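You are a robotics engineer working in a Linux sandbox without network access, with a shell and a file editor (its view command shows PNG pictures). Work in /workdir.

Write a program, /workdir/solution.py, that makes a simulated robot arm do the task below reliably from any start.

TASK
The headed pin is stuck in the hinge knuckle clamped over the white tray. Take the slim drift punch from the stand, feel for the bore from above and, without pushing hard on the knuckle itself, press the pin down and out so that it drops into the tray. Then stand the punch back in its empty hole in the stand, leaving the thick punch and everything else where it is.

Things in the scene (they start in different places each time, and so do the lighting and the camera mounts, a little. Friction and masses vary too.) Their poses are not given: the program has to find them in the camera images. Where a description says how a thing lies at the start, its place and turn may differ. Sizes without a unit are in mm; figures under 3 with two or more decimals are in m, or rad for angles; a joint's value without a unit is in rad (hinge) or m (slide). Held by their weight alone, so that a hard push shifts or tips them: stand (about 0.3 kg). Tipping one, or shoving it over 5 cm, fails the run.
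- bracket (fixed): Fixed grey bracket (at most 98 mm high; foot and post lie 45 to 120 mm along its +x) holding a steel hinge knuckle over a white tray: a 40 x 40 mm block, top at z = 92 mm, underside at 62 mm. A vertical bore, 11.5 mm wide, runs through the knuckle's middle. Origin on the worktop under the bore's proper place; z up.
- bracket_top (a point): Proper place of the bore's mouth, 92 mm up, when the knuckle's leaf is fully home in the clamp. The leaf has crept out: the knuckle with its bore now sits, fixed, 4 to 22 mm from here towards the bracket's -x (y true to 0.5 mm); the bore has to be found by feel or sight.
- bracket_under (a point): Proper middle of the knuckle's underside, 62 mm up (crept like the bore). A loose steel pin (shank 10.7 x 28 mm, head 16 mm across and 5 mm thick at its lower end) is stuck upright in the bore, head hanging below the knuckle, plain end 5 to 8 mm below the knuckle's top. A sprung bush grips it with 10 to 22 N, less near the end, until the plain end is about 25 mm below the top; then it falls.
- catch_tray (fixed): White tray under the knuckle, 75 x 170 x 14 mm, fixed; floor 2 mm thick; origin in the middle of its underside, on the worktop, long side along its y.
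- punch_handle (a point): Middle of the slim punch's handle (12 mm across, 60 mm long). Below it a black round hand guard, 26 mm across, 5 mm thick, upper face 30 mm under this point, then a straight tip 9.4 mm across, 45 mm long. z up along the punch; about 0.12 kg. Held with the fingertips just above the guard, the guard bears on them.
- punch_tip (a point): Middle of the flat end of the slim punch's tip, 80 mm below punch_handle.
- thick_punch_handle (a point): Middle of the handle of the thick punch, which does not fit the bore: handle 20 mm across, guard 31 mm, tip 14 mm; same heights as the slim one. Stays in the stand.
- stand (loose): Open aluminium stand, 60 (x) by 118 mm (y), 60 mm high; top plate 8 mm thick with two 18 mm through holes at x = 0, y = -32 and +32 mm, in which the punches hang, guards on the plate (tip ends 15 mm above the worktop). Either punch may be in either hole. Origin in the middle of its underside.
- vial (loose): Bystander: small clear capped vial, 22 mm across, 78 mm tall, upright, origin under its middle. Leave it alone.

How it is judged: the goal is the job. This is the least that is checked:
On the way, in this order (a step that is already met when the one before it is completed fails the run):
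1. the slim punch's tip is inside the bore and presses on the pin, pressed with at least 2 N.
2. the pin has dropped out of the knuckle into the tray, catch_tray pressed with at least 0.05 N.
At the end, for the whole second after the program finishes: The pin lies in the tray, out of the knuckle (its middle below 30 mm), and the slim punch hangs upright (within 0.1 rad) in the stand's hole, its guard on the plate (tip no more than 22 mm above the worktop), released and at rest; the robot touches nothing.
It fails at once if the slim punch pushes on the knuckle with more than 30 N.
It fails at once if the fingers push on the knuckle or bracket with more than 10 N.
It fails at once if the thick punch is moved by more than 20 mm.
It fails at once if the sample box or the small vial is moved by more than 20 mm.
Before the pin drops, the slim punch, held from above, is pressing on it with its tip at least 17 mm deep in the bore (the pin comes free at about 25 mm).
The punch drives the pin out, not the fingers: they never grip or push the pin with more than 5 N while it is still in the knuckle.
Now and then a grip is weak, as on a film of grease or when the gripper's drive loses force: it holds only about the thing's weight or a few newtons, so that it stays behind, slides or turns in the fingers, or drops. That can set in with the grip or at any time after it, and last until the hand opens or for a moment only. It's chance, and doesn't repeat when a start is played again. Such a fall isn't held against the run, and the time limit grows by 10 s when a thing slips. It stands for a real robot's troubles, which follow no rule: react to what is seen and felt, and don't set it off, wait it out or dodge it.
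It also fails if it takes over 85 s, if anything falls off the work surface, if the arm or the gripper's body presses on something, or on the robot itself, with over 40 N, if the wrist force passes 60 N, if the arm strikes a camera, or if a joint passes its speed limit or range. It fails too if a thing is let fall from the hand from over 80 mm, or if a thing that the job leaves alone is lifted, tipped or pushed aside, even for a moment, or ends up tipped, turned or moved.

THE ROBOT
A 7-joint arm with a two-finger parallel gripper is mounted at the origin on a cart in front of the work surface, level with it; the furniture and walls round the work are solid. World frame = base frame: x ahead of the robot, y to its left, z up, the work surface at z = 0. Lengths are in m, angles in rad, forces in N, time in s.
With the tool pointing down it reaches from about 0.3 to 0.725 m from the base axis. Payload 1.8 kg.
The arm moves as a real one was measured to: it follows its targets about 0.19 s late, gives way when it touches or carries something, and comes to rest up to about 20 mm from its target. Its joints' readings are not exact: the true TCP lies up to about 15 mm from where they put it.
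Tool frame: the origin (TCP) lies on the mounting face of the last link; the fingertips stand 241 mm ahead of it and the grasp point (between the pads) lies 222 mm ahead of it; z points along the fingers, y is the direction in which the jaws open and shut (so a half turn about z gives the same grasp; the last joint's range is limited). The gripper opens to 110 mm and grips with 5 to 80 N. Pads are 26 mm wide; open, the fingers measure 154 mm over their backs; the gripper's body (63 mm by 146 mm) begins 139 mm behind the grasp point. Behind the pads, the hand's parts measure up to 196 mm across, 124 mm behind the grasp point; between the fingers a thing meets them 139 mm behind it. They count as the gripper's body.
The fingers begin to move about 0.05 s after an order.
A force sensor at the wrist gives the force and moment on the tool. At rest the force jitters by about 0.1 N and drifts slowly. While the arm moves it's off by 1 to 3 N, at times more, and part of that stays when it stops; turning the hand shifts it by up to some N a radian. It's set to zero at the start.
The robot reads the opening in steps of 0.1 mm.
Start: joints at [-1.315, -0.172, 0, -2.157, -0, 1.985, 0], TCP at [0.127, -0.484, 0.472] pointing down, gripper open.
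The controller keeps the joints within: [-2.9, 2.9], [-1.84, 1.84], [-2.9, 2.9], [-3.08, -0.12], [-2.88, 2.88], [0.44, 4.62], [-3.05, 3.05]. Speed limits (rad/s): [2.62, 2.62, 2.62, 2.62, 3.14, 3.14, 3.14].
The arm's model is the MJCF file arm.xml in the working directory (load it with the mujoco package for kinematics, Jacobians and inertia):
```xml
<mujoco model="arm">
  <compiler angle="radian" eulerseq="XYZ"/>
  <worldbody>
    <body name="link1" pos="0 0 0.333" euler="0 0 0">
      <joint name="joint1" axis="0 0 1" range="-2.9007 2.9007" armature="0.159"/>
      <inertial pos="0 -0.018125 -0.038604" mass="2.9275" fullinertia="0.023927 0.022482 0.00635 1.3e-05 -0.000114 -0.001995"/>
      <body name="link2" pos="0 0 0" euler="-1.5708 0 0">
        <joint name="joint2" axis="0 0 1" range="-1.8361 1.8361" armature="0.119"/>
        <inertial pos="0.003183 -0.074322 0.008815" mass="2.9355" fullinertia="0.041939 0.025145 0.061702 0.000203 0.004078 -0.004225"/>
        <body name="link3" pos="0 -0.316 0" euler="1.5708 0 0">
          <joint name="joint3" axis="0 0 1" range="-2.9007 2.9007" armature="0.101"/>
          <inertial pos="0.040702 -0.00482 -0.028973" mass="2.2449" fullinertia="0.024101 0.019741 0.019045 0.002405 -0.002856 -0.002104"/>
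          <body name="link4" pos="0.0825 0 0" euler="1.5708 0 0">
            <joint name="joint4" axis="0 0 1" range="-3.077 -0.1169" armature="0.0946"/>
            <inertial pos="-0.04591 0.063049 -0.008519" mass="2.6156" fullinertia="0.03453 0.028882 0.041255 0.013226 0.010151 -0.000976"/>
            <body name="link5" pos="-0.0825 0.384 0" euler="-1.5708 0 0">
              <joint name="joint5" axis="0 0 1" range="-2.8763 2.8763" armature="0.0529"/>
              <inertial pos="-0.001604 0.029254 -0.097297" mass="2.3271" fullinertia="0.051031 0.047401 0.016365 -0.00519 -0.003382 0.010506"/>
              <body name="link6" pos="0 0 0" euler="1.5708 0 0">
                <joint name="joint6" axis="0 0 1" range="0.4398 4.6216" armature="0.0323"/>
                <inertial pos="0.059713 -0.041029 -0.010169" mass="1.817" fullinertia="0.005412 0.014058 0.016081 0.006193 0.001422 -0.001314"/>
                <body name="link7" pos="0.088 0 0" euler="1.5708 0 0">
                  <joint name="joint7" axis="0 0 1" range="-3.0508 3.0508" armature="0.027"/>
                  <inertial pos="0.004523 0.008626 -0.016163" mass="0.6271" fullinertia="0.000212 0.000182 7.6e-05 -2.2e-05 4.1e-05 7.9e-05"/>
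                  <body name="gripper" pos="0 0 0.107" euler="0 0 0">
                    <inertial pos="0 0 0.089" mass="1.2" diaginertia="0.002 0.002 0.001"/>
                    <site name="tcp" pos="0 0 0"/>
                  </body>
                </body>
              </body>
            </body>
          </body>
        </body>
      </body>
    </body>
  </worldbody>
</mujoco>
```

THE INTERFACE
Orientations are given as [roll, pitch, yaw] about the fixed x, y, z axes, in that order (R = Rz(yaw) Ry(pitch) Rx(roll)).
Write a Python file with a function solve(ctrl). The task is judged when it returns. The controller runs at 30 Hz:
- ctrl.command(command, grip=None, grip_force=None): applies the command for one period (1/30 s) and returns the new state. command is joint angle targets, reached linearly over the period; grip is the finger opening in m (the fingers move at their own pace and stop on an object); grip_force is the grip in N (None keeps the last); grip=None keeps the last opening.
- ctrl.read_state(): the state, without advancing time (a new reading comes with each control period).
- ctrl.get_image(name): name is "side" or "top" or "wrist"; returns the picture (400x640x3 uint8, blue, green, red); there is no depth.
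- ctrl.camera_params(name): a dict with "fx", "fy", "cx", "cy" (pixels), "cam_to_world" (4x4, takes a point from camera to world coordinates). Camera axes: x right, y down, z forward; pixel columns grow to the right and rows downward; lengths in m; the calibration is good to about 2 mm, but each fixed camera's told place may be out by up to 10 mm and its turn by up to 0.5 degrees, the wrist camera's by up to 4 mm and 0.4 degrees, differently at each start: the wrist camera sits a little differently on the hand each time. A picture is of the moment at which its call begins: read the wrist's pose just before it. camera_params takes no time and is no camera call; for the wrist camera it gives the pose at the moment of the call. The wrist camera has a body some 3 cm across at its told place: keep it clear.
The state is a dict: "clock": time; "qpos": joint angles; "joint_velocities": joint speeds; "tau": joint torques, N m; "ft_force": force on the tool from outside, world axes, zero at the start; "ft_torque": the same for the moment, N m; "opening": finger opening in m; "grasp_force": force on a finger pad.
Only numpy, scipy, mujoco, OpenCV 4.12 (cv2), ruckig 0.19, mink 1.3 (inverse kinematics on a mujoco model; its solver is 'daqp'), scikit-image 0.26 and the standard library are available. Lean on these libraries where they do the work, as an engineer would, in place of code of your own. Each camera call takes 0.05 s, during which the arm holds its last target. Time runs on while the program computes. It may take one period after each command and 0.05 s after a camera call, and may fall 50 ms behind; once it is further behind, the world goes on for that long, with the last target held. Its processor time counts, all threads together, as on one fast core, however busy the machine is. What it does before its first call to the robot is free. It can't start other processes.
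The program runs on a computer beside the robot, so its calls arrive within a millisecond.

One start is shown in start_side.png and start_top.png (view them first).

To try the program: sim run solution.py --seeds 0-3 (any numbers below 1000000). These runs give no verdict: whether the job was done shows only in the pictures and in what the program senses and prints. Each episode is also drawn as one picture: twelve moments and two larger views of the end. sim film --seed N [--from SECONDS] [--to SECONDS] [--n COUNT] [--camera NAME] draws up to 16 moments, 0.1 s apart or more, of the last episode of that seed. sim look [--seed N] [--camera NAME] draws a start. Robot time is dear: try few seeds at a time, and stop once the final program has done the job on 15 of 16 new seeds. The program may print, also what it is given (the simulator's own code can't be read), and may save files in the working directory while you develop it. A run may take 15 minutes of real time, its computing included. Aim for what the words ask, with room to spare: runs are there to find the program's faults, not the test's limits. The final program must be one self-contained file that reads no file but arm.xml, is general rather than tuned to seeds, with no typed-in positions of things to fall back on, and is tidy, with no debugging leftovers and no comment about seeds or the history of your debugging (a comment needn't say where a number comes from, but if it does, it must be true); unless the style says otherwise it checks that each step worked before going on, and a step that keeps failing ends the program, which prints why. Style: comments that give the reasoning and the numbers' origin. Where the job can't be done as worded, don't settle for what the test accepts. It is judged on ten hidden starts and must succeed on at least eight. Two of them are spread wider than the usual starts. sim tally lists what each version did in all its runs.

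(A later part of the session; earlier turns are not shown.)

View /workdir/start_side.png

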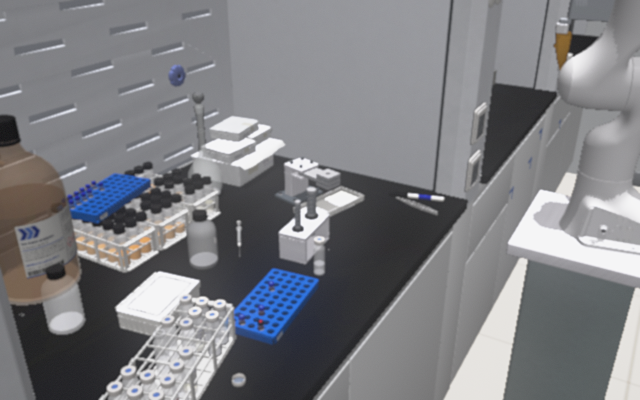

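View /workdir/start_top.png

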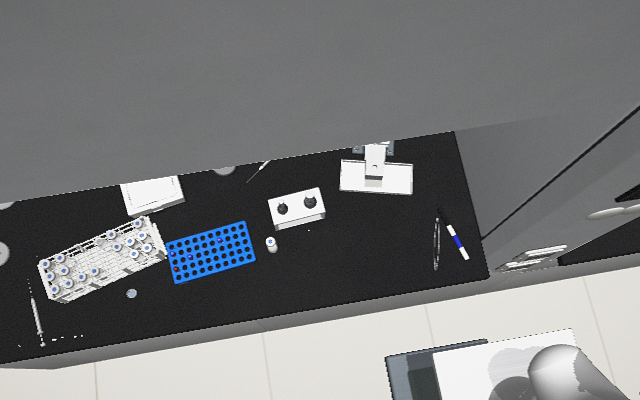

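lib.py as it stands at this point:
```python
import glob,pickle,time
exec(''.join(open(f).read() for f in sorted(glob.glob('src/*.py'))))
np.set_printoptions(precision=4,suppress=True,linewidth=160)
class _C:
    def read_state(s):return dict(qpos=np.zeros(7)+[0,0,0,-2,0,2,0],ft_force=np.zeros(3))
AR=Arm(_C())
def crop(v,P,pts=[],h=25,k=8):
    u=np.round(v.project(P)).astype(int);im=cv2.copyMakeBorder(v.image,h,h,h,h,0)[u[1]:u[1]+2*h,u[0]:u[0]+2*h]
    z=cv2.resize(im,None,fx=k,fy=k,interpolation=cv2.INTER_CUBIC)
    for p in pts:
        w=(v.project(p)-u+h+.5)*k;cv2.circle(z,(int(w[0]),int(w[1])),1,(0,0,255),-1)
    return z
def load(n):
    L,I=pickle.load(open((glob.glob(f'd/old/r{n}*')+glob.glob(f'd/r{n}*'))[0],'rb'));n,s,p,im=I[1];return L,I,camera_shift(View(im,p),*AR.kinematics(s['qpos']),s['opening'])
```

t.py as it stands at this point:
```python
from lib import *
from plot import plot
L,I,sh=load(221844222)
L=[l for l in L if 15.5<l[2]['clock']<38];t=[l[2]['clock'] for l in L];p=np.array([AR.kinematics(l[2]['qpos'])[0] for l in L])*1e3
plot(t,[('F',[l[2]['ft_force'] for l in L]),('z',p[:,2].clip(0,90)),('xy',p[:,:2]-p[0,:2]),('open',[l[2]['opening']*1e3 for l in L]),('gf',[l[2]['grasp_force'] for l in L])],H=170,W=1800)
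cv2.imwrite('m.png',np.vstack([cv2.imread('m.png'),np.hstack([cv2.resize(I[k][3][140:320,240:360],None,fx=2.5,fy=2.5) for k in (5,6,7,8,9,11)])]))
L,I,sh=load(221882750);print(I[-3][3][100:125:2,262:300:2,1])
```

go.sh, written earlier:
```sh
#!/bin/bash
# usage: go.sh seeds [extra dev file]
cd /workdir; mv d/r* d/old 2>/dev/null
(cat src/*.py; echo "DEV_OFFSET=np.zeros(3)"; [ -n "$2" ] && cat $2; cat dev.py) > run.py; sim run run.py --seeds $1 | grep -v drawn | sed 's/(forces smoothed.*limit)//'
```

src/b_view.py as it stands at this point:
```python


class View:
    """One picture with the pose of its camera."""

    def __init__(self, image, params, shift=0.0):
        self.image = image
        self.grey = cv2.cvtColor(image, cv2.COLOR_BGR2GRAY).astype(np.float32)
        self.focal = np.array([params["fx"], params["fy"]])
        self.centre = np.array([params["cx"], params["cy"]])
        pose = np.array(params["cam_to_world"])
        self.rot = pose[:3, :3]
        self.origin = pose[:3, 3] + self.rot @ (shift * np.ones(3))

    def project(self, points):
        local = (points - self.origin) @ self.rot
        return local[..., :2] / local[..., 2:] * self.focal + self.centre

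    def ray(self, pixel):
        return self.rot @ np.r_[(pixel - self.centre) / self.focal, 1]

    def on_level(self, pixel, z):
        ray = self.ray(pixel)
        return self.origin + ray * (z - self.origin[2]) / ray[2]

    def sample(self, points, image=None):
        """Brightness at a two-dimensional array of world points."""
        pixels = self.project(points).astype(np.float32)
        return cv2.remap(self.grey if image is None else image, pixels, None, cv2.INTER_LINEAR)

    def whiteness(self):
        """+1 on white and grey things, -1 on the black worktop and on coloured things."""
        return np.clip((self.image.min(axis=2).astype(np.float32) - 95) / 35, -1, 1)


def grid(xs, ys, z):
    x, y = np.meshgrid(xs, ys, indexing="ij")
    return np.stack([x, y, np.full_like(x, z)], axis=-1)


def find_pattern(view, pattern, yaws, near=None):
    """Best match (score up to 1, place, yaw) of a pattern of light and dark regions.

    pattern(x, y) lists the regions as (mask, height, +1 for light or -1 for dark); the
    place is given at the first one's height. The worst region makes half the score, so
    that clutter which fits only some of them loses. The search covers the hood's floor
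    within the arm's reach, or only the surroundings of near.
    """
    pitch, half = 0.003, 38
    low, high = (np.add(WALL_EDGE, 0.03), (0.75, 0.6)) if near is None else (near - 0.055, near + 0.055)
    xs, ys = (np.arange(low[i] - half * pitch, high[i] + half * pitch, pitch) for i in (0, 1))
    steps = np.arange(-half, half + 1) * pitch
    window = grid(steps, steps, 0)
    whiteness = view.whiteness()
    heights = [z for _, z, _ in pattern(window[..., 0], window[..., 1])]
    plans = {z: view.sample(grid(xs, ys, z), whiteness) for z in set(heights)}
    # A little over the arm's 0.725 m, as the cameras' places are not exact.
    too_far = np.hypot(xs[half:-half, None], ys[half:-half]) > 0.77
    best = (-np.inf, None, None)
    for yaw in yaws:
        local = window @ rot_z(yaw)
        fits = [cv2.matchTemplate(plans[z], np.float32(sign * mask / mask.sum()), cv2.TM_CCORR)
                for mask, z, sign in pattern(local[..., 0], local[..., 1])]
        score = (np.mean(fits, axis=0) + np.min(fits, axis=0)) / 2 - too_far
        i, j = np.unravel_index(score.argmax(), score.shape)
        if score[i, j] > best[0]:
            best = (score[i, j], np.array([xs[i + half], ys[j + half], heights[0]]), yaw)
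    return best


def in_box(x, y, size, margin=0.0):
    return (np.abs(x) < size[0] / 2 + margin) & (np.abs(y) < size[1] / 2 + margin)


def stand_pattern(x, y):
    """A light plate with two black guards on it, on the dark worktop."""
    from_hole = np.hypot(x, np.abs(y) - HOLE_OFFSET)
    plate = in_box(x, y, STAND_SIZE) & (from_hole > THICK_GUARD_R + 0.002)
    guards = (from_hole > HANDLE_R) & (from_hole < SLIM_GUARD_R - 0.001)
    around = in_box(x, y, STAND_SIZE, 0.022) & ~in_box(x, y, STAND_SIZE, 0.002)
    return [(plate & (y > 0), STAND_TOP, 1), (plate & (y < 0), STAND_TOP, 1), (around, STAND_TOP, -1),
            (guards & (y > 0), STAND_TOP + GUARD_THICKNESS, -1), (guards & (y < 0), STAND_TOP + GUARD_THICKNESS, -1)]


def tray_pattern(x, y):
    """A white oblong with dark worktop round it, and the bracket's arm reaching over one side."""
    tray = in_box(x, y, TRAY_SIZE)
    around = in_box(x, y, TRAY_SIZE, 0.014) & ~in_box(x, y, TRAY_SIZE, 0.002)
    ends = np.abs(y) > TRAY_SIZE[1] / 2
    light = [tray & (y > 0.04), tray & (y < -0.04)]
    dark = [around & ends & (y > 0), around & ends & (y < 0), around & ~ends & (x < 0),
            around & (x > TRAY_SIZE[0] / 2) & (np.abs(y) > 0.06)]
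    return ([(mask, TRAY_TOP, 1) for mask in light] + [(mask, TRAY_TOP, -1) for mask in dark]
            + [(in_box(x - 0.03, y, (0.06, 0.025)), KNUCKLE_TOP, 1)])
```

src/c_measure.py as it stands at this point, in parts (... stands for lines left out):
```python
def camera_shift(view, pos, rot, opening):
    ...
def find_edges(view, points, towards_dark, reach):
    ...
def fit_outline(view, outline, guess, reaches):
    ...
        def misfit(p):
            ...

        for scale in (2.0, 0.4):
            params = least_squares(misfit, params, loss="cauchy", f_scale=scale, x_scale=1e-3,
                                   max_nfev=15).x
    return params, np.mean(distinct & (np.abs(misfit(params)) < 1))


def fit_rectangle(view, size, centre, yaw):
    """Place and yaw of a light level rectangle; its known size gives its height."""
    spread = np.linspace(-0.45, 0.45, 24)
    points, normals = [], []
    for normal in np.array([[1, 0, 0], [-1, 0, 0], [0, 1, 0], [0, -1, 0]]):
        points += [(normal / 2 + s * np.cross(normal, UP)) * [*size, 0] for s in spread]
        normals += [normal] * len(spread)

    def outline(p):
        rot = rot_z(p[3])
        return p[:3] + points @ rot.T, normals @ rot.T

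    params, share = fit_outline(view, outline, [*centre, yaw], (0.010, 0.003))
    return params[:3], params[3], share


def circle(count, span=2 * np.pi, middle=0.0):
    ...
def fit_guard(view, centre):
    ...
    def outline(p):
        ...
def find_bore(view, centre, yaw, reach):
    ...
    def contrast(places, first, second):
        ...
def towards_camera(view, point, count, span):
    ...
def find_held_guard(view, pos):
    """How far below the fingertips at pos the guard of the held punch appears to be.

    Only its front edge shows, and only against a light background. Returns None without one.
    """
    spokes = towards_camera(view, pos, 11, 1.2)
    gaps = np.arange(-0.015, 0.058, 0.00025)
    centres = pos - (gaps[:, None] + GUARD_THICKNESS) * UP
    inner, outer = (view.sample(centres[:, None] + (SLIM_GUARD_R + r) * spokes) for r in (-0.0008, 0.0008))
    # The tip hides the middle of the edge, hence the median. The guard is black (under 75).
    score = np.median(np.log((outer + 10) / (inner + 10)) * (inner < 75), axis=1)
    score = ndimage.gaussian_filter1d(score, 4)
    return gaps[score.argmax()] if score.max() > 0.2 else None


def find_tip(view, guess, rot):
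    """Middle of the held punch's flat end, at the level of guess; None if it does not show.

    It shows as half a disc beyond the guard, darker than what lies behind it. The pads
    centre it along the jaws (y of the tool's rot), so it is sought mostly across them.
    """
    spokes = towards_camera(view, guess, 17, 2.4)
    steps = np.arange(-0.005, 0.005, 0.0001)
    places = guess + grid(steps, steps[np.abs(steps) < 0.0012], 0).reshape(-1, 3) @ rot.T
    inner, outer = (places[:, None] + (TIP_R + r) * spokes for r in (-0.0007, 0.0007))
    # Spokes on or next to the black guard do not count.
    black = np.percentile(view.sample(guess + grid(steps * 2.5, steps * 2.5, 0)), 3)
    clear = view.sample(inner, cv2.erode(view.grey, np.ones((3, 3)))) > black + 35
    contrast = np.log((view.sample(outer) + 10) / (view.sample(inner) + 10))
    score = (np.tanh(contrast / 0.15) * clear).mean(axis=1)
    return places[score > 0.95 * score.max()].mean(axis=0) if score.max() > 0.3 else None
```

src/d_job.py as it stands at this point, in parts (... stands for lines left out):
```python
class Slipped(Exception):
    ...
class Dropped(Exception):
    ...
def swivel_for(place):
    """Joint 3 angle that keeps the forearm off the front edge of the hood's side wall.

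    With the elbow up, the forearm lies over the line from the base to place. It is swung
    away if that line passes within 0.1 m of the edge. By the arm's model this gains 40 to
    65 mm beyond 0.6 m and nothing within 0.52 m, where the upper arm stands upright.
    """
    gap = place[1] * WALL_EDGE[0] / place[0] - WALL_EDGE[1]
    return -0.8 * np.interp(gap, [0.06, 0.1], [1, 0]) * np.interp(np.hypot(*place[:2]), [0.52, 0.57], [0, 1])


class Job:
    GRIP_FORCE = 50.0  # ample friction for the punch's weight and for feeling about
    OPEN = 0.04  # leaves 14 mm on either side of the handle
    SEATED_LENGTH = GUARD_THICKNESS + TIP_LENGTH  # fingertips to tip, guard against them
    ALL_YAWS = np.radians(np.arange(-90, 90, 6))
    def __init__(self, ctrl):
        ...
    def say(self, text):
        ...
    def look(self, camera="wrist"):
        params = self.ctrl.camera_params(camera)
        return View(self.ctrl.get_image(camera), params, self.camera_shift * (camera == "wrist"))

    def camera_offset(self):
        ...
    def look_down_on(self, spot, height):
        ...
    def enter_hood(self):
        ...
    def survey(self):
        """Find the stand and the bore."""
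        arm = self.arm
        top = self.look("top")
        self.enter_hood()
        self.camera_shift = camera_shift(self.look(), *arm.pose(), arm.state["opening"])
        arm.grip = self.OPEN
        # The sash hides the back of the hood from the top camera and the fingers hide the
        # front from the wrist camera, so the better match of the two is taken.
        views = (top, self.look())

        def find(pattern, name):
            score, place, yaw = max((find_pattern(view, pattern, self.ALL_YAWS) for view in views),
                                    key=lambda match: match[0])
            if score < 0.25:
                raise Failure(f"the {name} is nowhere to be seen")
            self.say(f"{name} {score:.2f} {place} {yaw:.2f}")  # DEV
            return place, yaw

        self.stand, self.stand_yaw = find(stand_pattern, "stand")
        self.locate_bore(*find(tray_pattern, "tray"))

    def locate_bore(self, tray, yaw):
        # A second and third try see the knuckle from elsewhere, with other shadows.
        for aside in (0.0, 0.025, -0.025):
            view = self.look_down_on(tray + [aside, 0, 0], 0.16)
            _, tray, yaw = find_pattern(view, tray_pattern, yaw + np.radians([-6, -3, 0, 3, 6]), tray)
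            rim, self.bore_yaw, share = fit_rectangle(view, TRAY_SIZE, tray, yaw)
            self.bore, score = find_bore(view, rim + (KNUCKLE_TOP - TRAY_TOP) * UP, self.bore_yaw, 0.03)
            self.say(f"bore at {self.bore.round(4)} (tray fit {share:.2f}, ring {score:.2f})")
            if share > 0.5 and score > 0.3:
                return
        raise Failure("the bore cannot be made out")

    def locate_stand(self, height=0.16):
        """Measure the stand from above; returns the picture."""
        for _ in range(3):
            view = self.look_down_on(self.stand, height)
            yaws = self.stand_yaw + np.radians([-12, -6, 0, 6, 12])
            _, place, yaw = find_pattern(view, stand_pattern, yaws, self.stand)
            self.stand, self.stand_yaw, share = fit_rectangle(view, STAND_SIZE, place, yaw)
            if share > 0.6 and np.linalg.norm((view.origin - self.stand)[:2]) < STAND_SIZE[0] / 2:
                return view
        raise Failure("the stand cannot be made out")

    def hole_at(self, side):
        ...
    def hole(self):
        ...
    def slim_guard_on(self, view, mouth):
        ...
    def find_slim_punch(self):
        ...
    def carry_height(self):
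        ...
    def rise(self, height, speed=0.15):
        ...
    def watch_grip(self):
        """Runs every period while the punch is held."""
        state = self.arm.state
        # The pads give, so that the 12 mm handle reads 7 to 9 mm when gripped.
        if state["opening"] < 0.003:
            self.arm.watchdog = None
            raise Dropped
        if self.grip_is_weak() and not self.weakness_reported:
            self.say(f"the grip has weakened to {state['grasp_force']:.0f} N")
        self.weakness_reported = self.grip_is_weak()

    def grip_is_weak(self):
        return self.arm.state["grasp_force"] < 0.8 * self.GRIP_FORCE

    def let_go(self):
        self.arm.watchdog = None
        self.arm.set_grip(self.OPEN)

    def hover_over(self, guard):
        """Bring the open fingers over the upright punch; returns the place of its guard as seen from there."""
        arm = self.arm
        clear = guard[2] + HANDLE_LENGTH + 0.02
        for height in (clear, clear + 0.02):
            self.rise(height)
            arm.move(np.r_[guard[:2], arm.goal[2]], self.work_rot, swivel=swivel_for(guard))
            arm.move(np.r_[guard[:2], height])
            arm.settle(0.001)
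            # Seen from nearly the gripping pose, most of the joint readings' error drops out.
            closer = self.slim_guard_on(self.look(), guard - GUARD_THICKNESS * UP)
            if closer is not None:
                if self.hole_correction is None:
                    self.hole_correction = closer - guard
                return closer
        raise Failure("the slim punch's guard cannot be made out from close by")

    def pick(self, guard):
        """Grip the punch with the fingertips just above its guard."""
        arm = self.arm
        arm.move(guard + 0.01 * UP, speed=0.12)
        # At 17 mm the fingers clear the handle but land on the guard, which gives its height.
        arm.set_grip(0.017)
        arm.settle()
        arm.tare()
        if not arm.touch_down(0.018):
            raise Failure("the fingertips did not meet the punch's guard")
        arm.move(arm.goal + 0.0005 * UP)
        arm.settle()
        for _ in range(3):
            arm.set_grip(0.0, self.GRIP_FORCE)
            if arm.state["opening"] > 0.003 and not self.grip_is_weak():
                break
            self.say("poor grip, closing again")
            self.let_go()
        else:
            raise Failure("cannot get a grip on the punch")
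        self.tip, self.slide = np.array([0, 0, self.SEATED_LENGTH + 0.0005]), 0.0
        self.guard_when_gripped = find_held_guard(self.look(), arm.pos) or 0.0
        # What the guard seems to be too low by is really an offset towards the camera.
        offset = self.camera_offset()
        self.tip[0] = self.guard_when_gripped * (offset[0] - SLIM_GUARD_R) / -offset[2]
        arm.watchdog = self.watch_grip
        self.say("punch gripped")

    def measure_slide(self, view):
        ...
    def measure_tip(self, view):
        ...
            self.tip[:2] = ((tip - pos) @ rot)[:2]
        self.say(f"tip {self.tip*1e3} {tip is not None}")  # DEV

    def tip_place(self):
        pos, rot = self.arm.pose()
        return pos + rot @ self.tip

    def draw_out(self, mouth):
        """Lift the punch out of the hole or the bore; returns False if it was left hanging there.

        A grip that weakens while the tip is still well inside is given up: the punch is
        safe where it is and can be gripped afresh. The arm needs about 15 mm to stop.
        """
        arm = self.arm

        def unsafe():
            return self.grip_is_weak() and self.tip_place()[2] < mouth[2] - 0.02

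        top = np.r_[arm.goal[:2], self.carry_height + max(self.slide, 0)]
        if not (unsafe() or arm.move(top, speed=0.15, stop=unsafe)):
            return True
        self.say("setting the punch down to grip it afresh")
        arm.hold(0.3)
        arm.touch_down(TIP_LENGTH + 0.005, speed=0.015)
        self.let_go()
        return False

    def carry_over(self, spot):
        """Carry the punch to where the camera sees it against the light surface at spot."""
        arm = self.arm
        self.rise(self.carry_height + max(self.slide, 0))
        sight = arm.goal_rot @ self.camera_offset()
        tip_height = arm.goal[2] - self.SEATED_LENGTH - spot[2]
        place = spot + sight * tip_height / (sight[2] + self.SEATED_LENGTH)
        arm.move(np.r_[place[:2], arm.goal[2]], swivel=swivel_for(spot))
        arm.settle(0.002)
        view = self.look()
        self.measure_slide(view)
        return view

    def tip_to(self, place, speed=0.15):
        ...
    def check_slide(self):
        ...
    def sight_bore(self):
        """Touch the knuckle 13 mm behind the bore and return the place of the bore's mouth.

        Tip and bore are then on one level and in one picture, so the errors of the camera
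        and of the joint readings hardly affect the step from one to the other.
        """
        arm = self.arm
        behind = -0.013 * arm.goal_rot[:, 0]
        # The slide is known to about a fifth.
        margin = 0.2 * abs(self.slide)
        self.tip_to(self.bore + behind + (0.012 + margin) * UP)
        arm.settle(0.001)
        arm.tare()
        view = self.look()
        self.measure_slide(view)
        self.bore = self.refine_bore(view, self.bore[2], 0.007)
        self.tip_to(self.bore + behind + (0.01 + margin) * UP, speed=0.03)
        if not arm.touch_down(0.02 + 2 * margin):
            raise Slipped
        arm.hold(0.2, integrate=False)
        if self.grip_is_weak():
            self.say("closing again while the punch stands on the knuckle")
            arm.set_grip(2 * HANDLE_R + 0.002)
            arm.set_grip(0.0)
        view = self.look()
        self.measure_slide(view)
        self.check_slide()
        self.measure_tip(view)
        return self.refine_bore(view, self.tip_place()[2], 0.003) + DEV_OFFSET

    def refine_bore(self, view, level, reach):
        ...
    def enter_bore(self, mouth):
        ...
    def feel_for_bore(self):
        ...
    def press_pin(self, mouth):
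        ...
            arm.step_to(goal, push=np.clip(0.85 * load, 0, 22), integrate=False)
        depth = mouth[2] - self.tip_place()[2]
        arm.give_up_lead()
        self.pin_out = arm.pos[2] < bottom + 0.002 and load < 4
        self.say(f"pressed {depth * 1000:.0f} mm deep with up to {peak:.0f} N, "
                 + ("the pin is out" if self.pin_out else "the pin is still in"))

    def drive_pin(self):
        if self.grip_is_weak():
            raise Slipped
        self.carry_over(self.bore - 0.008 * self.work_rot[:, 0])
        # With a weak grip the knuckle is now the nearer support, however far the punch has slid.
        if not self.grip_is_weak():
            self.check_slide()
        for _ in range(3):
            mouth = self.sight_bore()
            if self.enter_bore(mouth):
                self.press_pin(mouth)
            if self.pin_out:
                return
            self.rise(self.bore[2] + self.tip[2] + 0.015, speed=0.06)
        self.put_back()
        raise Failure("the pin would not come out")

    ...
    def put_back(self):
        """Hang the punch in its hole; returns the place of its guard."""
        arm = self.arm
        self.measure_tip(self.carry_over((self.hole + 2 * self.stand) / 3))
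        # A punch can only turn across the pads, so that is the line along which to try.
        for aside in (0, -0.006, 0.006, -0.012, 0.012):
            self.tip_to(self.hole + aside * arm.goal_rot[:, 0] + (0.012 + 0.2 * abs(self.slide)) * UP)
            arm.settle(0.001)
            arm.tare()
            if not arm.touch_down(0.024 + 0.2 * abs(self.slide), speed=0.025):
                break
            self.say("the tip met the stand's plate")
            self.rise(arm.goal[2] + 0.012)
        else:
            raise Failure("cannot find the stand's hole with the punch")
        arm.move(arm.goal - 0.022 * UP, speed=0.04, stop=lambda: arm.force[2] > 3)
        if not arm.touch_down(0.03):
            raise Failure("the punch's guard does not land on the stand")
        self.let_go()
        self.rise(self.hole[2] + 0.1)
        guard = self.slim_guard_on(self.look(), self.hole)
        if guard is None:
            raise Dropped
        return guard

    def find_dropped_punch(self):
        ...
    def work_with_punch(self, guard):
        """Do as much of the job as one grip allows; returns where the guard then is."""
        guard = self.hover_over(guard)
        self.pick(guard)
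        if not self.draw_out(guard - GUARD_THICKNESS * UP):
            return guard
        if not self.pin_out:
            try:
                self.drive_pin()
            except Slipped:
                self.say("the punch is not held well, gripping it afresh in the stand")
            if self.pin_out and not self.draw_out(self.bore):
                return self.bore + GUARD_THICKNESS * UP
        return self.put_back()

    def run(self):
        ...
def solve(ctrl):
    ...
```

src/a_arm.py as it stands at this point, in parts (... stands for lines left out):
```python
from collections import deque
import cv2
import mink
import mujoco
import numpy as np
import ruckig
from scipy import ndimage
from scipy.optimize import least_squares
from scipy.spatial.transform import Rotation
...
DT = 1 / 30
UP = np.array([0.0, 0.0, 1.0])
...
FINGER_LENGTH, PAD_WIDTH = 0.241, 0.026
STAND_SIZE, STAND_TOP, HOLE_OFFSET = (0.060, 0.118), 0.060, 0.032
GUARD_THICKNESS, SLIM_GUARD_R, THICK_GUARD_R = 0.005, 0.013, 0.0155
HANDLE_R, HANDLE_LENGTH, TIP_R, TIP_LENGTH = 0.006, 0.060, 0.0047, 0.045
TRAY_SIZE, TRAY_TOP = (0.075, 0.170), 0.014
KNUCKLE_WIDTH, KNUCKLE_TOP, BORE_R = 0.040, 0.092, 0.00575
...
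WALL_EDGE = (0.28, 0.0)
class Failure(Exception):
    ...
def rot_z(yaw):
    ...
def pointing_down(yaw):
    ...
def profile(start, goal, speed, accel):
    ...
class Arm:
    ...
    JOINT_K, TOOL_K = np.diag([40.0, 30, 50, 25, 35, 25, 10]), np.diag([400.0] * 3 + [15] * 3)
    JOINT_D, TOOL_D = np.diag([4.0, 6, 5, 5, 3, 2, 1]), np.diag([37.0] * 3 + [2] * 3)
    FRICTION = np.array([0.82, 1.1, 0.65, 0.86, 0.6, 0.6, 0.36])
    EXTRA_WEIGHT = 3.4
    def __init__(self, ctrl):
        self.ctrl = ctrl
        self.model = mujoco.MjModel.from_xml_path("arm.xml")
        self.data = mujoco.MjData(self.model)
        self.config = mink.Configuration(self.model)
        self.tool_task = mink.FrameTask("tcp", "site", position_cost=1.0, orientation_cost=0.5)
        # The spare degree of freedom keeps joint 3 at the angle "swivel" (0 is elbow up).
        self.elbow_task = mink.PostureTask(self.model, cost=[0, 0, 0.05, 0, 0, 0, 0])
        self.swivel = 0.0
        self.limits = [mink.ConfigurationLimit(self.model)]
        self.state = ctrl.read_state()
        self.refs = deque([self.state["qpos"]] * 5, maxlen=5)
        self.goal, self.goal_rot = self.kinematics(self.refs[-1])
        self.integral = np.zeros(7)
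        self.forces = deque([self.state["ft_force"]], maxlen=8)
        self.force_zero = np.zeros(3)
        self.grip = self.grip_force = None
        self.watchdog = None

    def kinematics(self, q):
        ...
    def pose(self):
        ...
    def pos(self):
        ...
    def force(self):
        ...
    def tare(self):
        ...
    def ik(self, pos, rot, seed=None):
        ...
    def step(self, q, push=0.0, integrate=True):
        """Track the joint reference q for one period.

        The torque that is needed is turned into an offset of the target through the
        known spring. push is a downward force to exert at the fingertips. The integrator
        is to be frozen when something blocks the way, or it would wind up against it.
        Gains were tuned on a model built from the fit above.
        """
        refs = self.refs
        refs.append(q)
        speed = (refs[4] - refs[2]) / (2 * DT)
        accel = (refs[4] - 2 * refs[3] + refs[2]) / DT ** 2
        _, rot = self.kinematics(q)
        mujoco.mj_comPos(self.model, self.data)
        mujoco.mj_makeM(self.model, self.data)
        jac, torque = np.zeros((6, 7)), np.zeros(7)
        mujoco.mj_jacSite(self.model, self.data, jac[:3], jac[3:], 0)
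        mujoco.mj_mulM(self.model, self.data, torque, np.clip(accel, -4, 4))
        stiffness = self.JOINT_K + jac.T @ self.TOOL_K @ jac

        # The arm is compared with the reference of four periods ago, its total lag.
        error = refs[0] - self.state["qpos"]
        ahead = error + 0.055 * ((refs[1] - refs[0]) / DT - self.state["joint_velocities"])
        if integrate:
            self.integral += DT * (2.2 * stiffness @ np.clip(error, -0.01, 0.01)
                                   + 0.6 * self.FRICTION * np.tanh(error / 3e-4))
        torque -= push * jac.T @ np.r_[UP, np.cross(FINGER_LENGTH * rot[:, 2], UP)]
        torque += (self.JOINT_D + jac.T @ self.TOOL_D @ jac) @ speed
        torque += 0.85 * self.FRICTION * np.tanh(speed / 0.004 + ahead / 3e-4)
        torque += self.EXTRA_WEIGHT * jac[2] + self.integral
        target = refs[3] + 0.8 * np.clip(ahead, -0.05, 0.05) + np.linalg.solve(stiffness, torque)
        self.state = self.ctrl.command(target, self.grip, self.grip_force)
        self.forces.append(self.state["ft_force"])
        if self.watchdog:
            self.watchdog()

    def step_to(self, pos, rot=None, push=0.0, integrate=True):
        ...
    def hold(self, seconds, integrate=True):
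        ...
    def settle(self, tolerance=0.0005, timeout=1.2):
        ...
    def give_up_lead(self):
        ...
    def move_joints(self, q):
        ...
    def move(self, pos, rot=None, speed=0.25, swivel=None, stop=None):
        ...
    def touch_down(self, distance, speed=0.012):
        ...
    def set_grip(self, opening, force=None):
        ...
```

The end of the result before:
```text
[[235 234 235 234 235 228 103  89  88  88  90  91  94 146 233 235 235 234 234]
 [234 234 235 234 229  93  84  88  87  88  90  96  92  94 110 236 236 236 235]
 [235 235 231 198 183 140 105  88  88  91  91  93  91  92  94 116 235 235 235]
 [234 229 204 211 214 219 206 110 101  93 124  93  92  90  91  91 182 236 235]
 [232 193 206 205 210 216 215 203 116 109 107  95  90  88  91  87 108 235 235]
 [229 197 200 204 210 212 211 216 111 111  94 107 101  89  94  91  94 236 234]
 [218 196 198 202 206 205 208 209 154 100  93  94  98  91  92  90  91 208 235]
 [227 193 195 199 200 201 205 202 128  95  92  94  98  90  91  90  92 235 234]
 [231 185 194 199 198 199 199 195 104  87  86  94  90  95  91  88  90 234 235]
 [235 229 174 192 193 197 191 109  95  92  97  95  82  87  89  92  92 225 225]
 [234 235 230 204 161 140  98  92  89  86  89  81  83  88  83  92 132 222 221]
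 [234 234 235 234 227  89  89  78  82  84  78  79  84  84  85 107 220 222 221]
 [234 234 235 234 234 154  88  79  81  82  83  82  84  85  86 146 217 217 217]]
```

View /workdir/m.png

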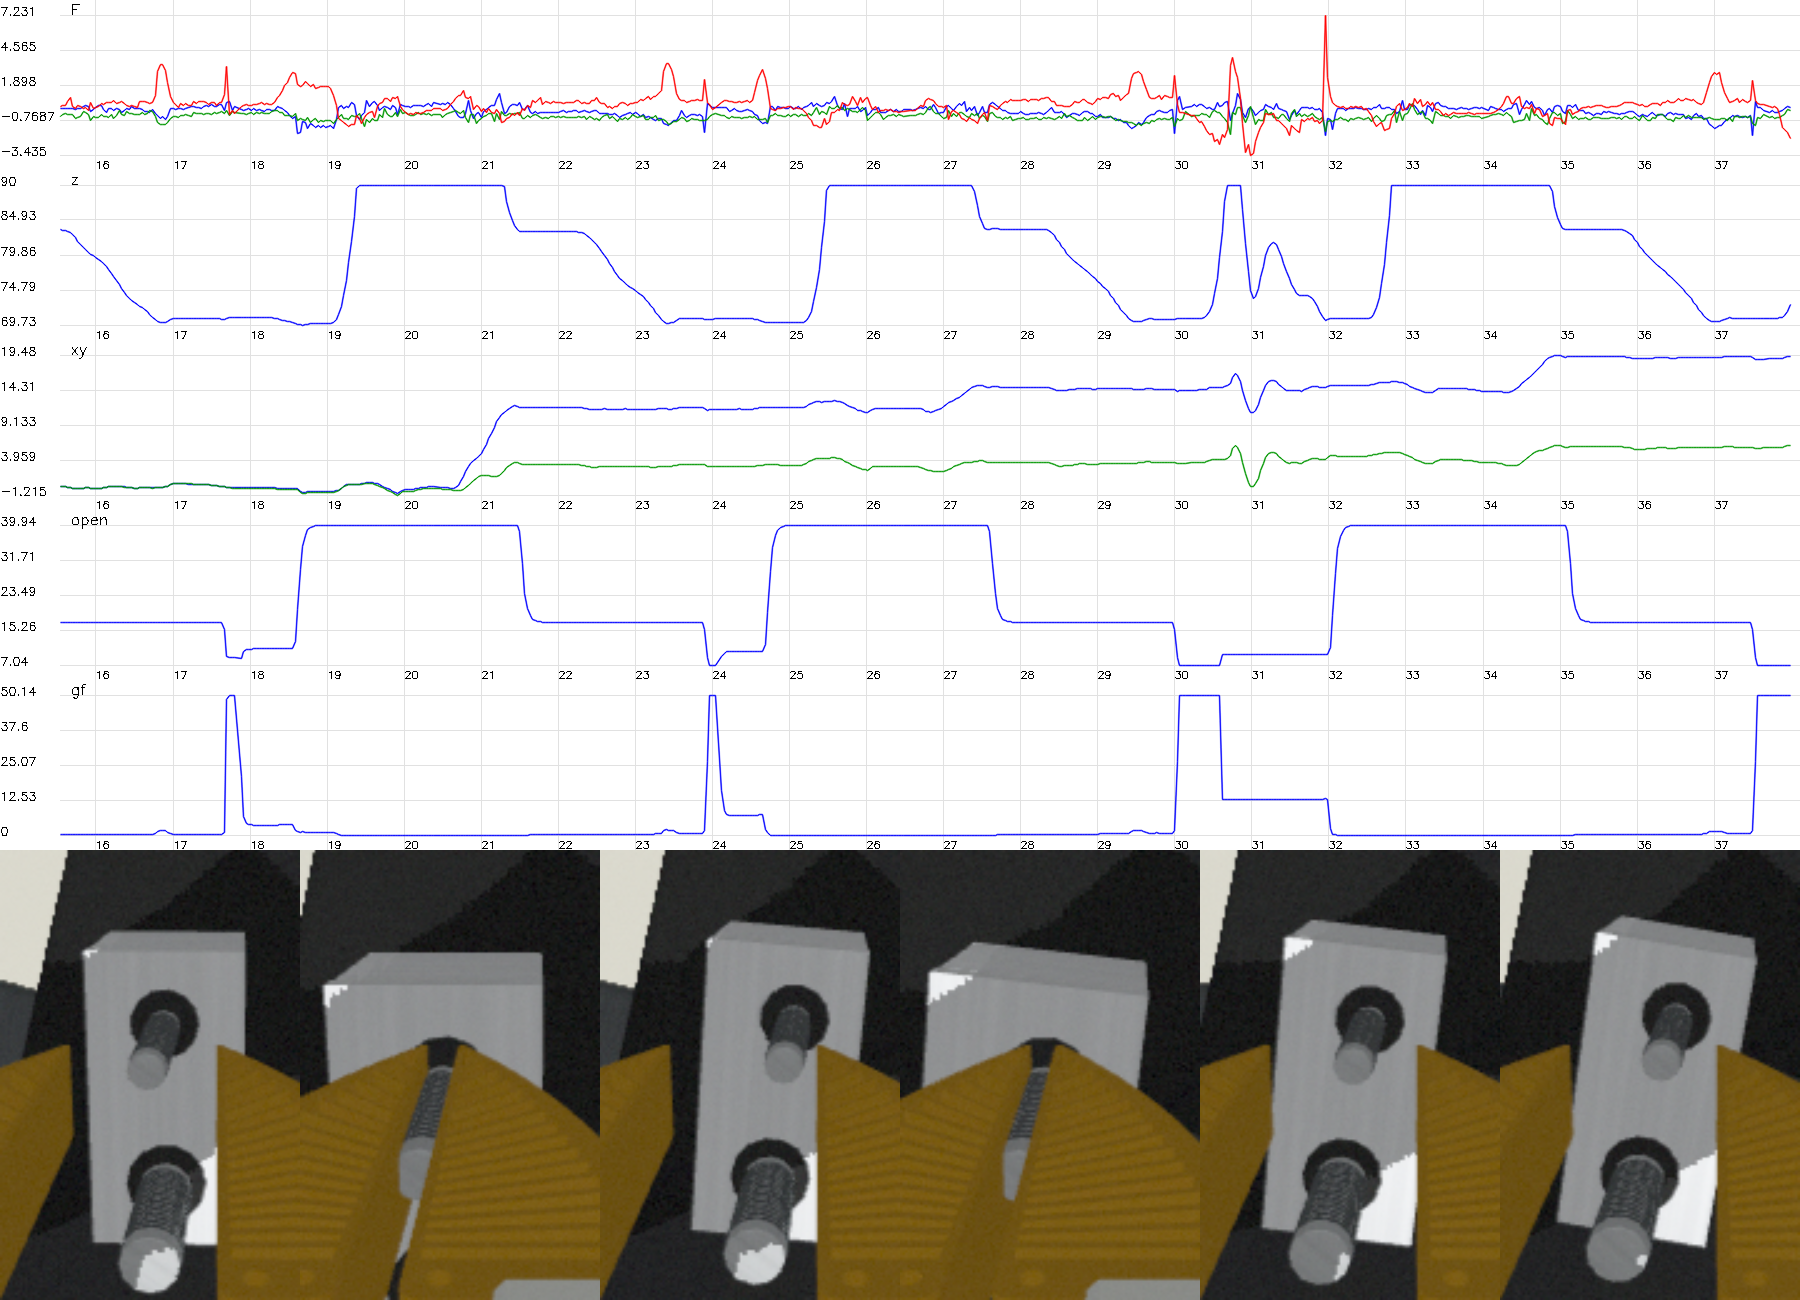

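```bash
cd /workdir; python - <<'E'
def cut(a,b,new):
    global s
    i=s.index(a);j=s.index(b,i);s=s[:i]+new+s[j:]
def rep(a,b):
    global s
    assert s.count(a)==1,(a,s.count(a));s=s.replace(a,b)
s=open('src/b_view.py').read()
cut("    def whiteness","\n\ndef grid",'''    def whiteness(self):
        """From -1 on black and on coloured things to +1 on white, in equal steps of ratio."""
        return np.log(np.clip(self.image.min(axis=2), 45, 180).astype(np.float32) / 90) / np.float32(np.log(2))

    def black_level(self, point):
        """Brightness of the darkest thing within 12 mm of point; glare can lift it a lot."""
        steps = np.arange(-0.012, 0.012, 0.0005)
        return np.percentile(self.sample(point + grid(steps, steps, 0)), 3)
''')
cut("    pattern(x, y) lists",'    """\n    pitch','''    pattern(x, y) gives the light regions and the dark ones, each as (mask, height); the
    place is given at the first one's height. The score is their contrast, half of it that
    of the worst pair, so that clutter which fits only some regions loses. The search covers
    the hood's floor within the arm's reach, or only the surroundings of near.
''')
rep("[z for _, z, _ in pattern(window[..., 0], window[..., 1])]","[z for regions in pattern(window[..., 0], window[..., 1]) for _, z in regions]")
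cut("        fits = [","        i, j =",'''        light, dark = (np.array([cv2.matchTemplate(plans[z], np.float32(mask / mask.sum()), cv2.TM_CCORR)
                                 for mask, z in regions])
                       for regions in pattern(local[..., 0], local[..., 1]))
        score = (light.mean(axis=0) - dark.mean(axis=0) + light.min(axis=0) - dark.max(axis=0)) / 4 - too_far
''')
cut("    return [(plate & (y > 0)","\n\ndef tray_pattern",'''    return ([(plate & half, STAND_TOP) for half in (y > 0, y < 0)],
            [(guards & half, STAND_TOP + GUARD_THICKNESS) for half in (y > 0, y < 0)] + [(around, STAND_TOP)])
''')
s=s[:s.index("    return ([(mask, TRAY_TOP, 1)")]+'''    bracket = in_box(x - 0.03, y, (0.06, 0.025))
    return [(mask, TRAY_TOP) for mask in light] + [(bracket, KNUCKLE_TOP)], [(mask, TRAY_TOP) for mask in dark]
'''
open('src/b_view.py','w').write(s)

s=open('src/c_measure.py').read()
rep('''    # The tip hides the middle of the edge, hence the median. The guard is black (under 75).
    score = np.median(np.log((outer + 10) / (inner + 10)) * (inner < 75), axis=1)
''','''    black = inner < view.black_level(pos) + 40
    # The tip lies behind the middle of the edge, hence the median.
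    score = np.median(np.log((outer + 10) / (inner + 10)) * black, axis=1)
''')
rep("    black = np.percentile(view.sample(guess + grid(steps * 2.5, steps * 2.5, 0)), 3)\n","")
rep("> black + 35","> view.black_level(guess) + 35")
open('src/c_measure.py','w').write(s)

s=open('src/d_job.py').read()
cut("            _, tray, yaw = find_pattern(view, tray_pattern","        raise Failure(\"the bore cannot",'''            found = find_rectangle(view, tray_pattern, TRAY_SIZE, tray, yaw)
            if found is None:
                continue
            tray, yaw = found
            bore, score = find_bore(view, tray + (KNUCKLE_TOP - TRAY_TOP) * UP, yaw, 0.03)
            self.say(f"bore at {bore.round(4)} ring {score:.2f}")  # DEV
            if score > 0.3:
                self.bore, self.bore_yaw = bore, yaw
                return
''')
cut("        for _ in range(3):\n            view = self.look_down_on(self.stand","        raise Failure(\"the stand cannot",'''        for aside in (0.0, 0.012, -0.012):
            view = self.look_down_on(self.stand + [aside, 0, 0], height)
            found = find_rectangle(view, stand_pattern, STAND_SIZE, self.stand, self.stand_yaw)
            if found is None:
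                continue
            self.stand, self.stand_yaw = found
            # From further aside a side face would have been taken for part of the plate.
            if np.linalg.norm((view.origin - self.stand)[:2]) < STAND_SIZE[0] / 2:
                return view
''')
cut("    def let_go","    def hover_over",'''    def let_go(self):
        """Release the punch where it has been set down.

        Fingertips that open while they rest on the guard drag it, and the stand with it.
        So they are unloaded first, and open fully only when they are well above it.
        """
        arm = self.arm
        arm.watchdog = None
        arm.move(arm.goal + 0.001 * UP)
        arm.hold(0.2)
        arm.set_grip(self.LOOSE)
        arm.move(arm.goal + 0.005 * UP)
        arm.set_grip(self.OPEN)

''')
rep("    SEATED_LENGTH =","    LOOSE = 0.016  # the fingers clear the handle but are still over the guard\n    SEATED_LENGTH =")
rep('''        # At 17 mm the fingers clear the handle but land on the guard, which gives its height.
        arm.set_grip(0.017)
''','''        # Landing the fingertips on the guard gives its height.
        arm.set_grip(self.LOOSE)
''')
cut("        arm.move(arm.goal + 0.0005 * UP)","        # What the guard seems",'''        arm.move(arm.goal + 0.001 * UP)
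        arm.settle()
        for _ in range(5):
            arm.set_grip(0.0, self.GRIP_FORCE)
            self.guard_when_gripped = find_held_guard(self.look(), arm.pos) or 0.0
            if arm.state["opening"] > self.EMPTY and not self.grip_is_weak():
                break
            self.say("poor grip, closing again")
            arm.set_grip(self.OPEN)
        else:
            raise Failure("cannot get a grip on the punch")
        self.tip, self.slide = np.array([0, 0, self.SEATED_LENGTH + 0.001]), 0.0
''')
rep('''        # The pads give, so that the 12 mm handle reads 7 to 9 mm when gripped.
        if state["opening"] < 0.003:''','''        if state["opening"] < self.EMPTY:''')
rep("    SEATED_LENGTH =","    EMPTY = 0.003  # the 12 mm handle reads 7 to 9 mm when gripped\n    SEATED_LENGTH =")
rep('''        return View(self.ctrl.get_image(camera), params, self.camera_shift * (camera == "wrist"))
''','''        image = self.ctrl.get_image(camera)
        self.arm.state = self.ctrl.read_state()
        return View(image, params, self.camera_shift * (camera == "wrist"))
''')
cut("    def draw_out","    def carry_over",'''    def lift(self):
        self.rise(self.carry_height + max(self.slide, 0))

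''')
rep("        self.rise(self.carry_height + max(self.slide, 0))\n        sight = arm.goal_rot @","        self.lift()\n        sight = self.work_rot @")
rep("arm.goal[2]], swivel=swivel_for(spot))","arm.goal[2]], self.work_rot, swivel=swivel_for(spot))")
rep("            arm.set_grip(2 * HANDLE_R + 0.002)\n","            arm.set_grip(self.LOOSE)\n")
rep("    def drive_pin(self):\n","    def drive_pin(self):\n        self.lift()\n")
cut("        self.measure_tip(self.carry_over((self.hole","            self.tip_to(self.hole",'''        plate = (self.hole + 2 * self.stand) / 3
        self.measure_tip(self.carry_over(plate))
        # After one miss the stand is measured again. After more, the punch has probably
        # turned, which it can only do across the pads: that is the line along which to try.
        for misses, aside in enumerate((0, 0, -0.006, 0.006)):
            if misses == 1:
                self.lift()
                self.locate_stand(arm.goal[2])
                self.measure_tip(self.carry_over((self.hole + 2 * self.stand) / 3))
''')
s=s.replace("        plate = (self.hole + 2 * self.stand) / 3\n        self.measure_tip(self.carry_over(plate))\n","")
s=s.replace('''                self.locate_stand(arm.goal[2])
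                self.measure_tip(''','''                self.locate_stand(arm.goal[2])
            if misses <= 1:
                self.measure_tip(''')
rep('''        self.let_go()
        self.rise(self.carry_height)
''','''        self.arm.grip = self.OPEN
        self.rise(self.carry_height)
''')
cut("        guard = self.hover_over(guard)","        return self.put_back()",'''        self.pick(self.hover_over(guard))
        if not self.pin_out:
            try:
                self.drive_pin()
            except Slipped:
                self.say("the punch is not held well, gripping it afresh in the stand")
            if self.pin_out and self.grip_is_weak():
                self.say("hanging the punch in the knuckle to grip it afresh")
                self.arm.touch_down(0.02)
                self.let_go()
                return self.bore + GUARD_THICKNESS * UP
''')
open('src/d_job.py','w').write(s)

s=open('src/c_measure.py').read()
rep('''def fit_rectangle(view, size, centre, yaw):
    """Place and yaw of a light level rectangle; its known size gives its height."""
''','''def find_rectangle(view, pattern, size, near, yaw):
    """Exact place and yaw of a light level rectangle, or None; its known size gives its height."""
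    _, centre, yaw = find_pattern(view, pattern, yaw + np.radians(np.arange(-12, 13, 4)), near)
''')
rep("    return params[:3], params[3], share\n","    return (params[:3], params[3]) if share > 0.6 and np.linalg.norm(params[:3] - centre) < 0.03 else None\n")
open('src/c_measure.py','w').write(s)

# a stop mid-move only happens at low speed; a lost punch must not jerk the arm
s=open('src/a_arm.py').read()
rep('''        if self.watchdog:
            self.watchdog()
''','''        if self.on_step:
            self.on_step()
''');s=s.replace("self.watchdog","self.on_step")
open('src/a_arm.py','w').write(s)
s=open('src/d_job.py').read().replace("arm.watchdog","arm.on_step")
open('src/d_job.py','w').write(s)
E
cat > t.py <<'E'
from lib import *
Y=Job.ALL_YAWS
def both(i,pat,r):
    v=View(i[3],i[2]);sc,p,y=find_pattern(v,pat,Y);im=i[3].copy();cv2.circle(im,tuple(int(x) for x in v.project(p)),r,(25,25,25),-1)
    return (sc,p,y),'%.2f/%.2f'%(sc,find_pattern(View(im,i[2]),pat,Y)[0])
for f in sorted(glob.glob('d/old/r*')+glob.glob('d/r*'))[16:]:
    L,I,sh=load(f.split('/r')[-1]);a,sa=both(I[0],stand_pattern,42);b,sb=both(I[0],tray_pattern,48);c,sc=both(I[1],tray_pattern,70);d,sd=both(I[1],stand_pattern,70)
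    print(f[-12:],'stand',sa,sd,'tray',sb,sc,end=' | ')
    v=View(I[3][3],I[3][2],sh);t=max(b,c,key=lambda m:m[0]);r=find_rectangle(v,tray_pattern,TRAY_SIZE,t[1],t[2]);print(r[0],round(find_bore(v,r[0]+.078*UP,r[1],.03)[1],2),end=' | ')
    v=View(I[4][3],I[4][2],sh);t=max(a,d,key=lambda m:m[0]);r=find_rectangle(v,stand_pattern,STAND_SIZE,t[1],t[2]);print(r[0],'%.2f'%find_pattern(v,stand_pattern,[r[1]],r[0])[0],['%.1f %.2f'%(g[1]*1e3,g[2]) for g in (fit_guard(v,r[0]+rot_z(r[1])@[0,k*.032,.0025]) for k in(-1,1))],end=' ')
    print([None if (g:=find_held_guard(View(im,p,sh),AR.kinematics(s['qpos'])[0])) is None else round(float(g)*1e3) for n,s,p,im in I if s['opening']<.01])
E
python t.py
```

```text
220378277.pk stand 0.68/0.26 0.49/0.27 tray 0.90/0.39 0.85/0.30 | [0.5329 0.1058 0.0213] 0.87 | [0.3925 0.3809 0.0691] 0.57 ['12.7 0.79', '15.2 0.67'] [1, 2, 2, 2, 2, 2]
220464773.pk stand 0.54/0.28 0.68/0.27 tray 0.65/0.17 0.90/0.40 | [0.5969 0.3161 0.0213] 0.89 | [0.498  0.3889 0.068 ] 0.55 ['12.8 0.81', '15.3 0.69'] [-1, 5, 5, 4, 5, 6]
220468291.pk stand 0.59/0.19 0.62/0.23 tray 0.85/0.31 0.80/0.49 | [0.6146 0.2549 0.0208] 0.89 | [0.453  0.1944 0.0665] 0.35 ['12.8 0.81', '15.4 0.67'] [7, 7, 7, 7, 7, 7]
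220471902.pk stand 0.73/0.29 0.82/0.27 tray 0.86/0.34 0.83/0.52 | [0.5246 0.2194 0.0205] 0.78 | [0.4159 0.327  0.0675] 0.62 ['12.7 0.83', '15.2 0.69'] [0, 2, 2, 1, 1, 2]
220480045.pk stand 0.70/0.25 0.72/0.24 tray 0.91/0.38 0.85/0.48 | [0.517  0.2198 0.0225] 0.91 | [0.3988 0.3391 0.0691] 0.56 ['15.2 0.67', '12.8 0.79'] [1, 2, 2, 2, 2, 3]
220562318.pk stand 0.67/0.18 0.82/0.18 tray 0.31/0.29 0.51/0.39 | 
Traceback (most recent call last):
  File "/workdir/t.py", line 9, in <module>
    v=View(I[3][3],I[3][2],sh);t=max(b,c,key=lambda m:m[0]);r=find_rectangle(v,tray_pattern,TRAY_SIZE,t[1],t[2]);print(r[0],round(find_bore(v,r[0]+.078*UP,r[1],.03)[1],2),end=' | ')
                                                                                                                       ~^^^
TypeError: 'NoneType' object is not subscriptable
```

```bash
cd /workdir; sed -i "s/print(r\[0\],round(find_bore(v,r\[0\]+.078\*UP,r\[1\],.03)\[1\],2),end=' | ')/print(t[1][:2],r and round(find_bore(v,r[0]+.078*UP,r[1],.03)[1],2),end=' | ')/; s/\[16:\]/[21:]/" t.py; python t.py
```

```text
220562318.pk stand 0.67/0.18 0.82/0.18 tray 0.31/0.29 0.51/0.39 | [0.46  0.261] None | [0.4623 0.2606 0.0676] 0.65 ['15.2 0.69', '12.7 0.79'] [-1, 1, 1, 0, 1, 0]
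220566202.pk stand 0.65/0.19 0.72/0.22 tray 0.69/0.35 0.72/0.44 | [0.664 0.234] 0.74 | [0.4845 0.2388 0.0676] 0.65 ['15.3 0.69', '12.7 0.81'] [3, 4, 4, 4, 4, 4]
220566251.pk stand 0.64/0.20 0.51/0.26 tray 0.72/0.32 0.82/0.18 | [0.643 0.213] 0.88 | [0.3692 0.2941 0.069 ] 0.63 ['15.2 0.67', '12.8 0.81'] [-2, -1, -1, 0, -1, -1]
220933718.pk stand 0.73/0.30 0.68/0.29 tray 0.88/0.35 0.87/0.50 | [0.532 0.207] 0.91 | [0.4865 0.4067 0.0691] 0.56 ['12.8 0.81', '15.3 0.67'] [-1, -1]
221055935.pk stand 0.82/0.29 0.72/0.26 tray 0.74/0.36 0.79/0.46 | [0.565 0.156] 0.9 | [0.4525 0.3451 0.0677] 0.63 ['15.2 0.69', '12.7 0.81'] [0, 0, 0, 0, 1, 5, 5]
221183595.pk stand 0.72/0.20 0.80/0.23 tray 0.70/0.36 0.84/0.49 | [0.655 0.279] 0.88 | [0.4213 0.2551 0.0662] 0.51 ['12.7 0.81', '15.2 0.75'] [4, 15, 15, 4, 5, 5, 5, 5, 5]
221291002.pk stand 0.71/0.20 0.75/0.27 tray 0.65/0.36 0.79/0.49 | [0.646 0.273] 0.9 | [0.4866 0.3346 0.0679] 0.50 ['12.8 0.79', '15.3 0.69'] [3, 4, 4, 4, 4, 4, 7]
221682270.pk stand 0.65/0.26 0.63/0.25 tray 0.71/0.33 0.80/0.37 | [0.571 0.186] 0.87 | [0.4142 0.2737 0.0663] 0.58 ['15.2 0.69', '12.8 0.79'] [2, -1, 1, 1, 1, 1, 2]
221844222.pk stand 0.63/0.25 0.46/0.27 tray 0.69/0.41 0.74/0.27 | [0.589 0.21 ] 0.78 | [0.3731 0.3709 0.0683] 0.64 ['15.3 0.69', '12.7 0.79'] [3, 3, 4, 4, 4, 4, 4, 4, 5]
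221882750.pk stand 0.67/0.25 0.63/0.25 tray 0.68/0.31 0.86/0.39 | [0.604 0.306] 0.87 | [0.4271 0.2392 0.0665] 0.36 ['15.3 0.67', '12.8 0.77'] []
221996463.pk stand 0.65/0.25 0.43/0.27 tray 0.88/0.41 0.88/0.36 | [0.592 0.165] 0.85 | [0.3621 0.3072 0.0674] 0.64 ['12.7 0.81', '15.3 0.69'] [-1, 0, -1, 0, 0, 2, 3]
```

```bash
cd /workdir; python - <<'E'
def rep(a,b):
    global s
    assert s.count(a)==1,(a,s.count(a));s=s.replace(a,b)
s=open('src/b_view.py').read()
rep("yaws, near=None):","yaws, near=None, taken=None):")
rep("or only the surroundings of near.\n","or only the surroundings of near; taken is a\n    place already known to hold something else.\n")
rep("    too_far = np.hypot(xs[half:-half, None], ys[half:-half]) > 0.77\n","""    places = grid(xs[half:-half], ys[half:-half], heights[0])
    barred = np.linalg.norm(places[..., :2], axis=-1) > 0.77
    if taken is not None:
        barred |= np.linalg.norm((places - taken)[..., :2], axis=-1) < 0.06
""")
rep("- too_far","- barred");rep("np.array([xs[i + half], ys[j + half], heights[0]])","places[i, j]")
open('src/b_view.py','w').write(s)
s=open('src/d_job.py').read()
rep("def find(pattern, name):","def find(pattern, name, taken=None):")
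rep("self.ALL_YAWS) for view","self.ALL_YAWS, taken=taken) for view")
rep("score < 0.25:","score < 0.35:");rep('find(tray_pattern, "tray")','find(tray_pattern, "tray", self.stand)')
open('src/d_job.py','w').write(s)
E
cat >> x3.py <<'E'
    # test only: a last look, to measure how far the stand moved and to see the pin
    j=JOB[0];s0=STAND0[0];j.rise(j.carry_height);j.locate_stand();print('stand moved',(j.stand-s0)*1e3);j.look_down_on(j.bore+[-.12,0,0],.16)
JOB=[];STAND0=[];_f=Job.find_slim_punch
def _g(self):
    r=_f(self);JOB.append(self);STAND0.append(self.stand.copy());return r
Job.find_slim_punch=_g
E
for a in "41 stay" "42 weak1" "44 slide"; do set -- $a; (cat x3.py; echo "MODE='$2'") > x4.py; ./go.sh $1 x4.py | grep -Ev "bore moved| tip \["; done
```

```text
seed 41: ran (59.47 s, 3.17 s of it while the program computed)
  peaks : {'wrist_N': 8.96, 'joint_speed': 0.55}
  printed:
    [  7.7 s] stand 0.63 [0.349 0.372 0.06 ] 0.21
    [  7.7 s] tray 0.78 [0.586 0.21  0.014] 0.21
    [  9.6 s] bore at [0.59   0.2018 0.0995] ring 0.89
    [ 19.2 s] punch gripped
    INJECT stay 19.55
    [ 19.6 s] the grip has weakened to 5 N
    [ 20.4 s] looking for the punch
    [ 30.4 s] punch gripped
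    [ 33.8 s] slide 0.3 True
    [ 35.0 s] slide 0.5 True
    [ 36.8 s] slide 0.3 True
    [ 39.6 s] slide 0.3 True
    [ 39.6 s] depth 6.3
    [ 42.5 s] pressed 30 mm deep with up to 10 N, the pin is out
    [ 45.5 s] slide 1.0 True
    [ 53.0 s] done: the pin is out and the punch is back in the stand
    stand moved [ 1.8464 -0.0752 -0.6405]
    log d/r222295304.pk
1 run
seed 42: ran (54.21 s, 1.26 s of it while the program computed)
  peaks : {'wrist_N': 6.92, 'joint_speed': 0.55}
  printed:
    [  6.0 s] stand 0.67 [0.415 0.234 0.06 ] 0.00
    [  6.0 s] tray 0.87 [0.604 0.306 0.014] 0.10
    [  8.0 s] bore at [0.5922 0.294  0.0988] ring 0.87
    [ 16.7 s] punch gripped
    INJECT weak1 18.8
    [ 18.8 s] the grip has weakened to 12 N
    [ 19.9 s] slide -0.5 True
    [ 21.1 s] slide 0.5 True
    [ 22.7 s] closing again while the punch stands on the knuckle
    [ 23.2 s] slide 1.5 True
    [ 26.6 s] slide 1.3 True
    [ 26.6 s] depth 6.5
    [ 29.4 s] pressed 31 mm deep with up to 8 N, the pin is out
    [ 29.4 s] hanging the punch in the knuckle to grip it afresh
    [ 38.1 s] punch gripped
    [ 41.0 s] slide -1.0 True
    [ 48.4 s] done: the pin is out and the punch is back in the stand
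    stand moved [ 0.1382 -0.1383 -0.3569]
    log d/r222412949.pk
1 run
seed 44: ran (64.72 s, 1.52 s of it while the program computed)
  peaks : {'wrist_N': 8.9, 'joint_speed': 0.55}
  printed:
    [  6.2 s] stand 0.77 [0.547 0.363 0.06 ] 0.21
    [  6.2 s] tray 0.92 [0.547 0.159 0.014] 0.31
    [  8.1 s] bore at [0.5451 0.152  0.0994] ring 0.94
    [ 17.4 s] punch gripped
    INJECT slide 19.55
    [ 19.6 s] the grip has weakened to 6 N
    [ 20.7 s] slide 10.5 True
    [ 20.7 s] the punch is not held well, gripping it afresh in the stand
    [ 23.1 s] slide 10.0 True
    [ 35.7 s] punch gripped
    [ 38.9 s] slide 0.8 True
    [ 40.1 s] slide 0.3 True
    [ 42.0 s] slide 0.5 True
    [ 44.6 s] slide 0.3 True
    [ 44.6 s] depth 6.0
    [ 47.5 s] pressed 30 mm deep with up to 10 N, the pin is out
    [ 50.6 s] slide 1.0 True
    [ 58.1 s] done: the pin is out and the punch is back in the stand
    stand moved [ 0.1145 -0.2166 -0.1571]
    log d/r222560360.pk
1 run
```

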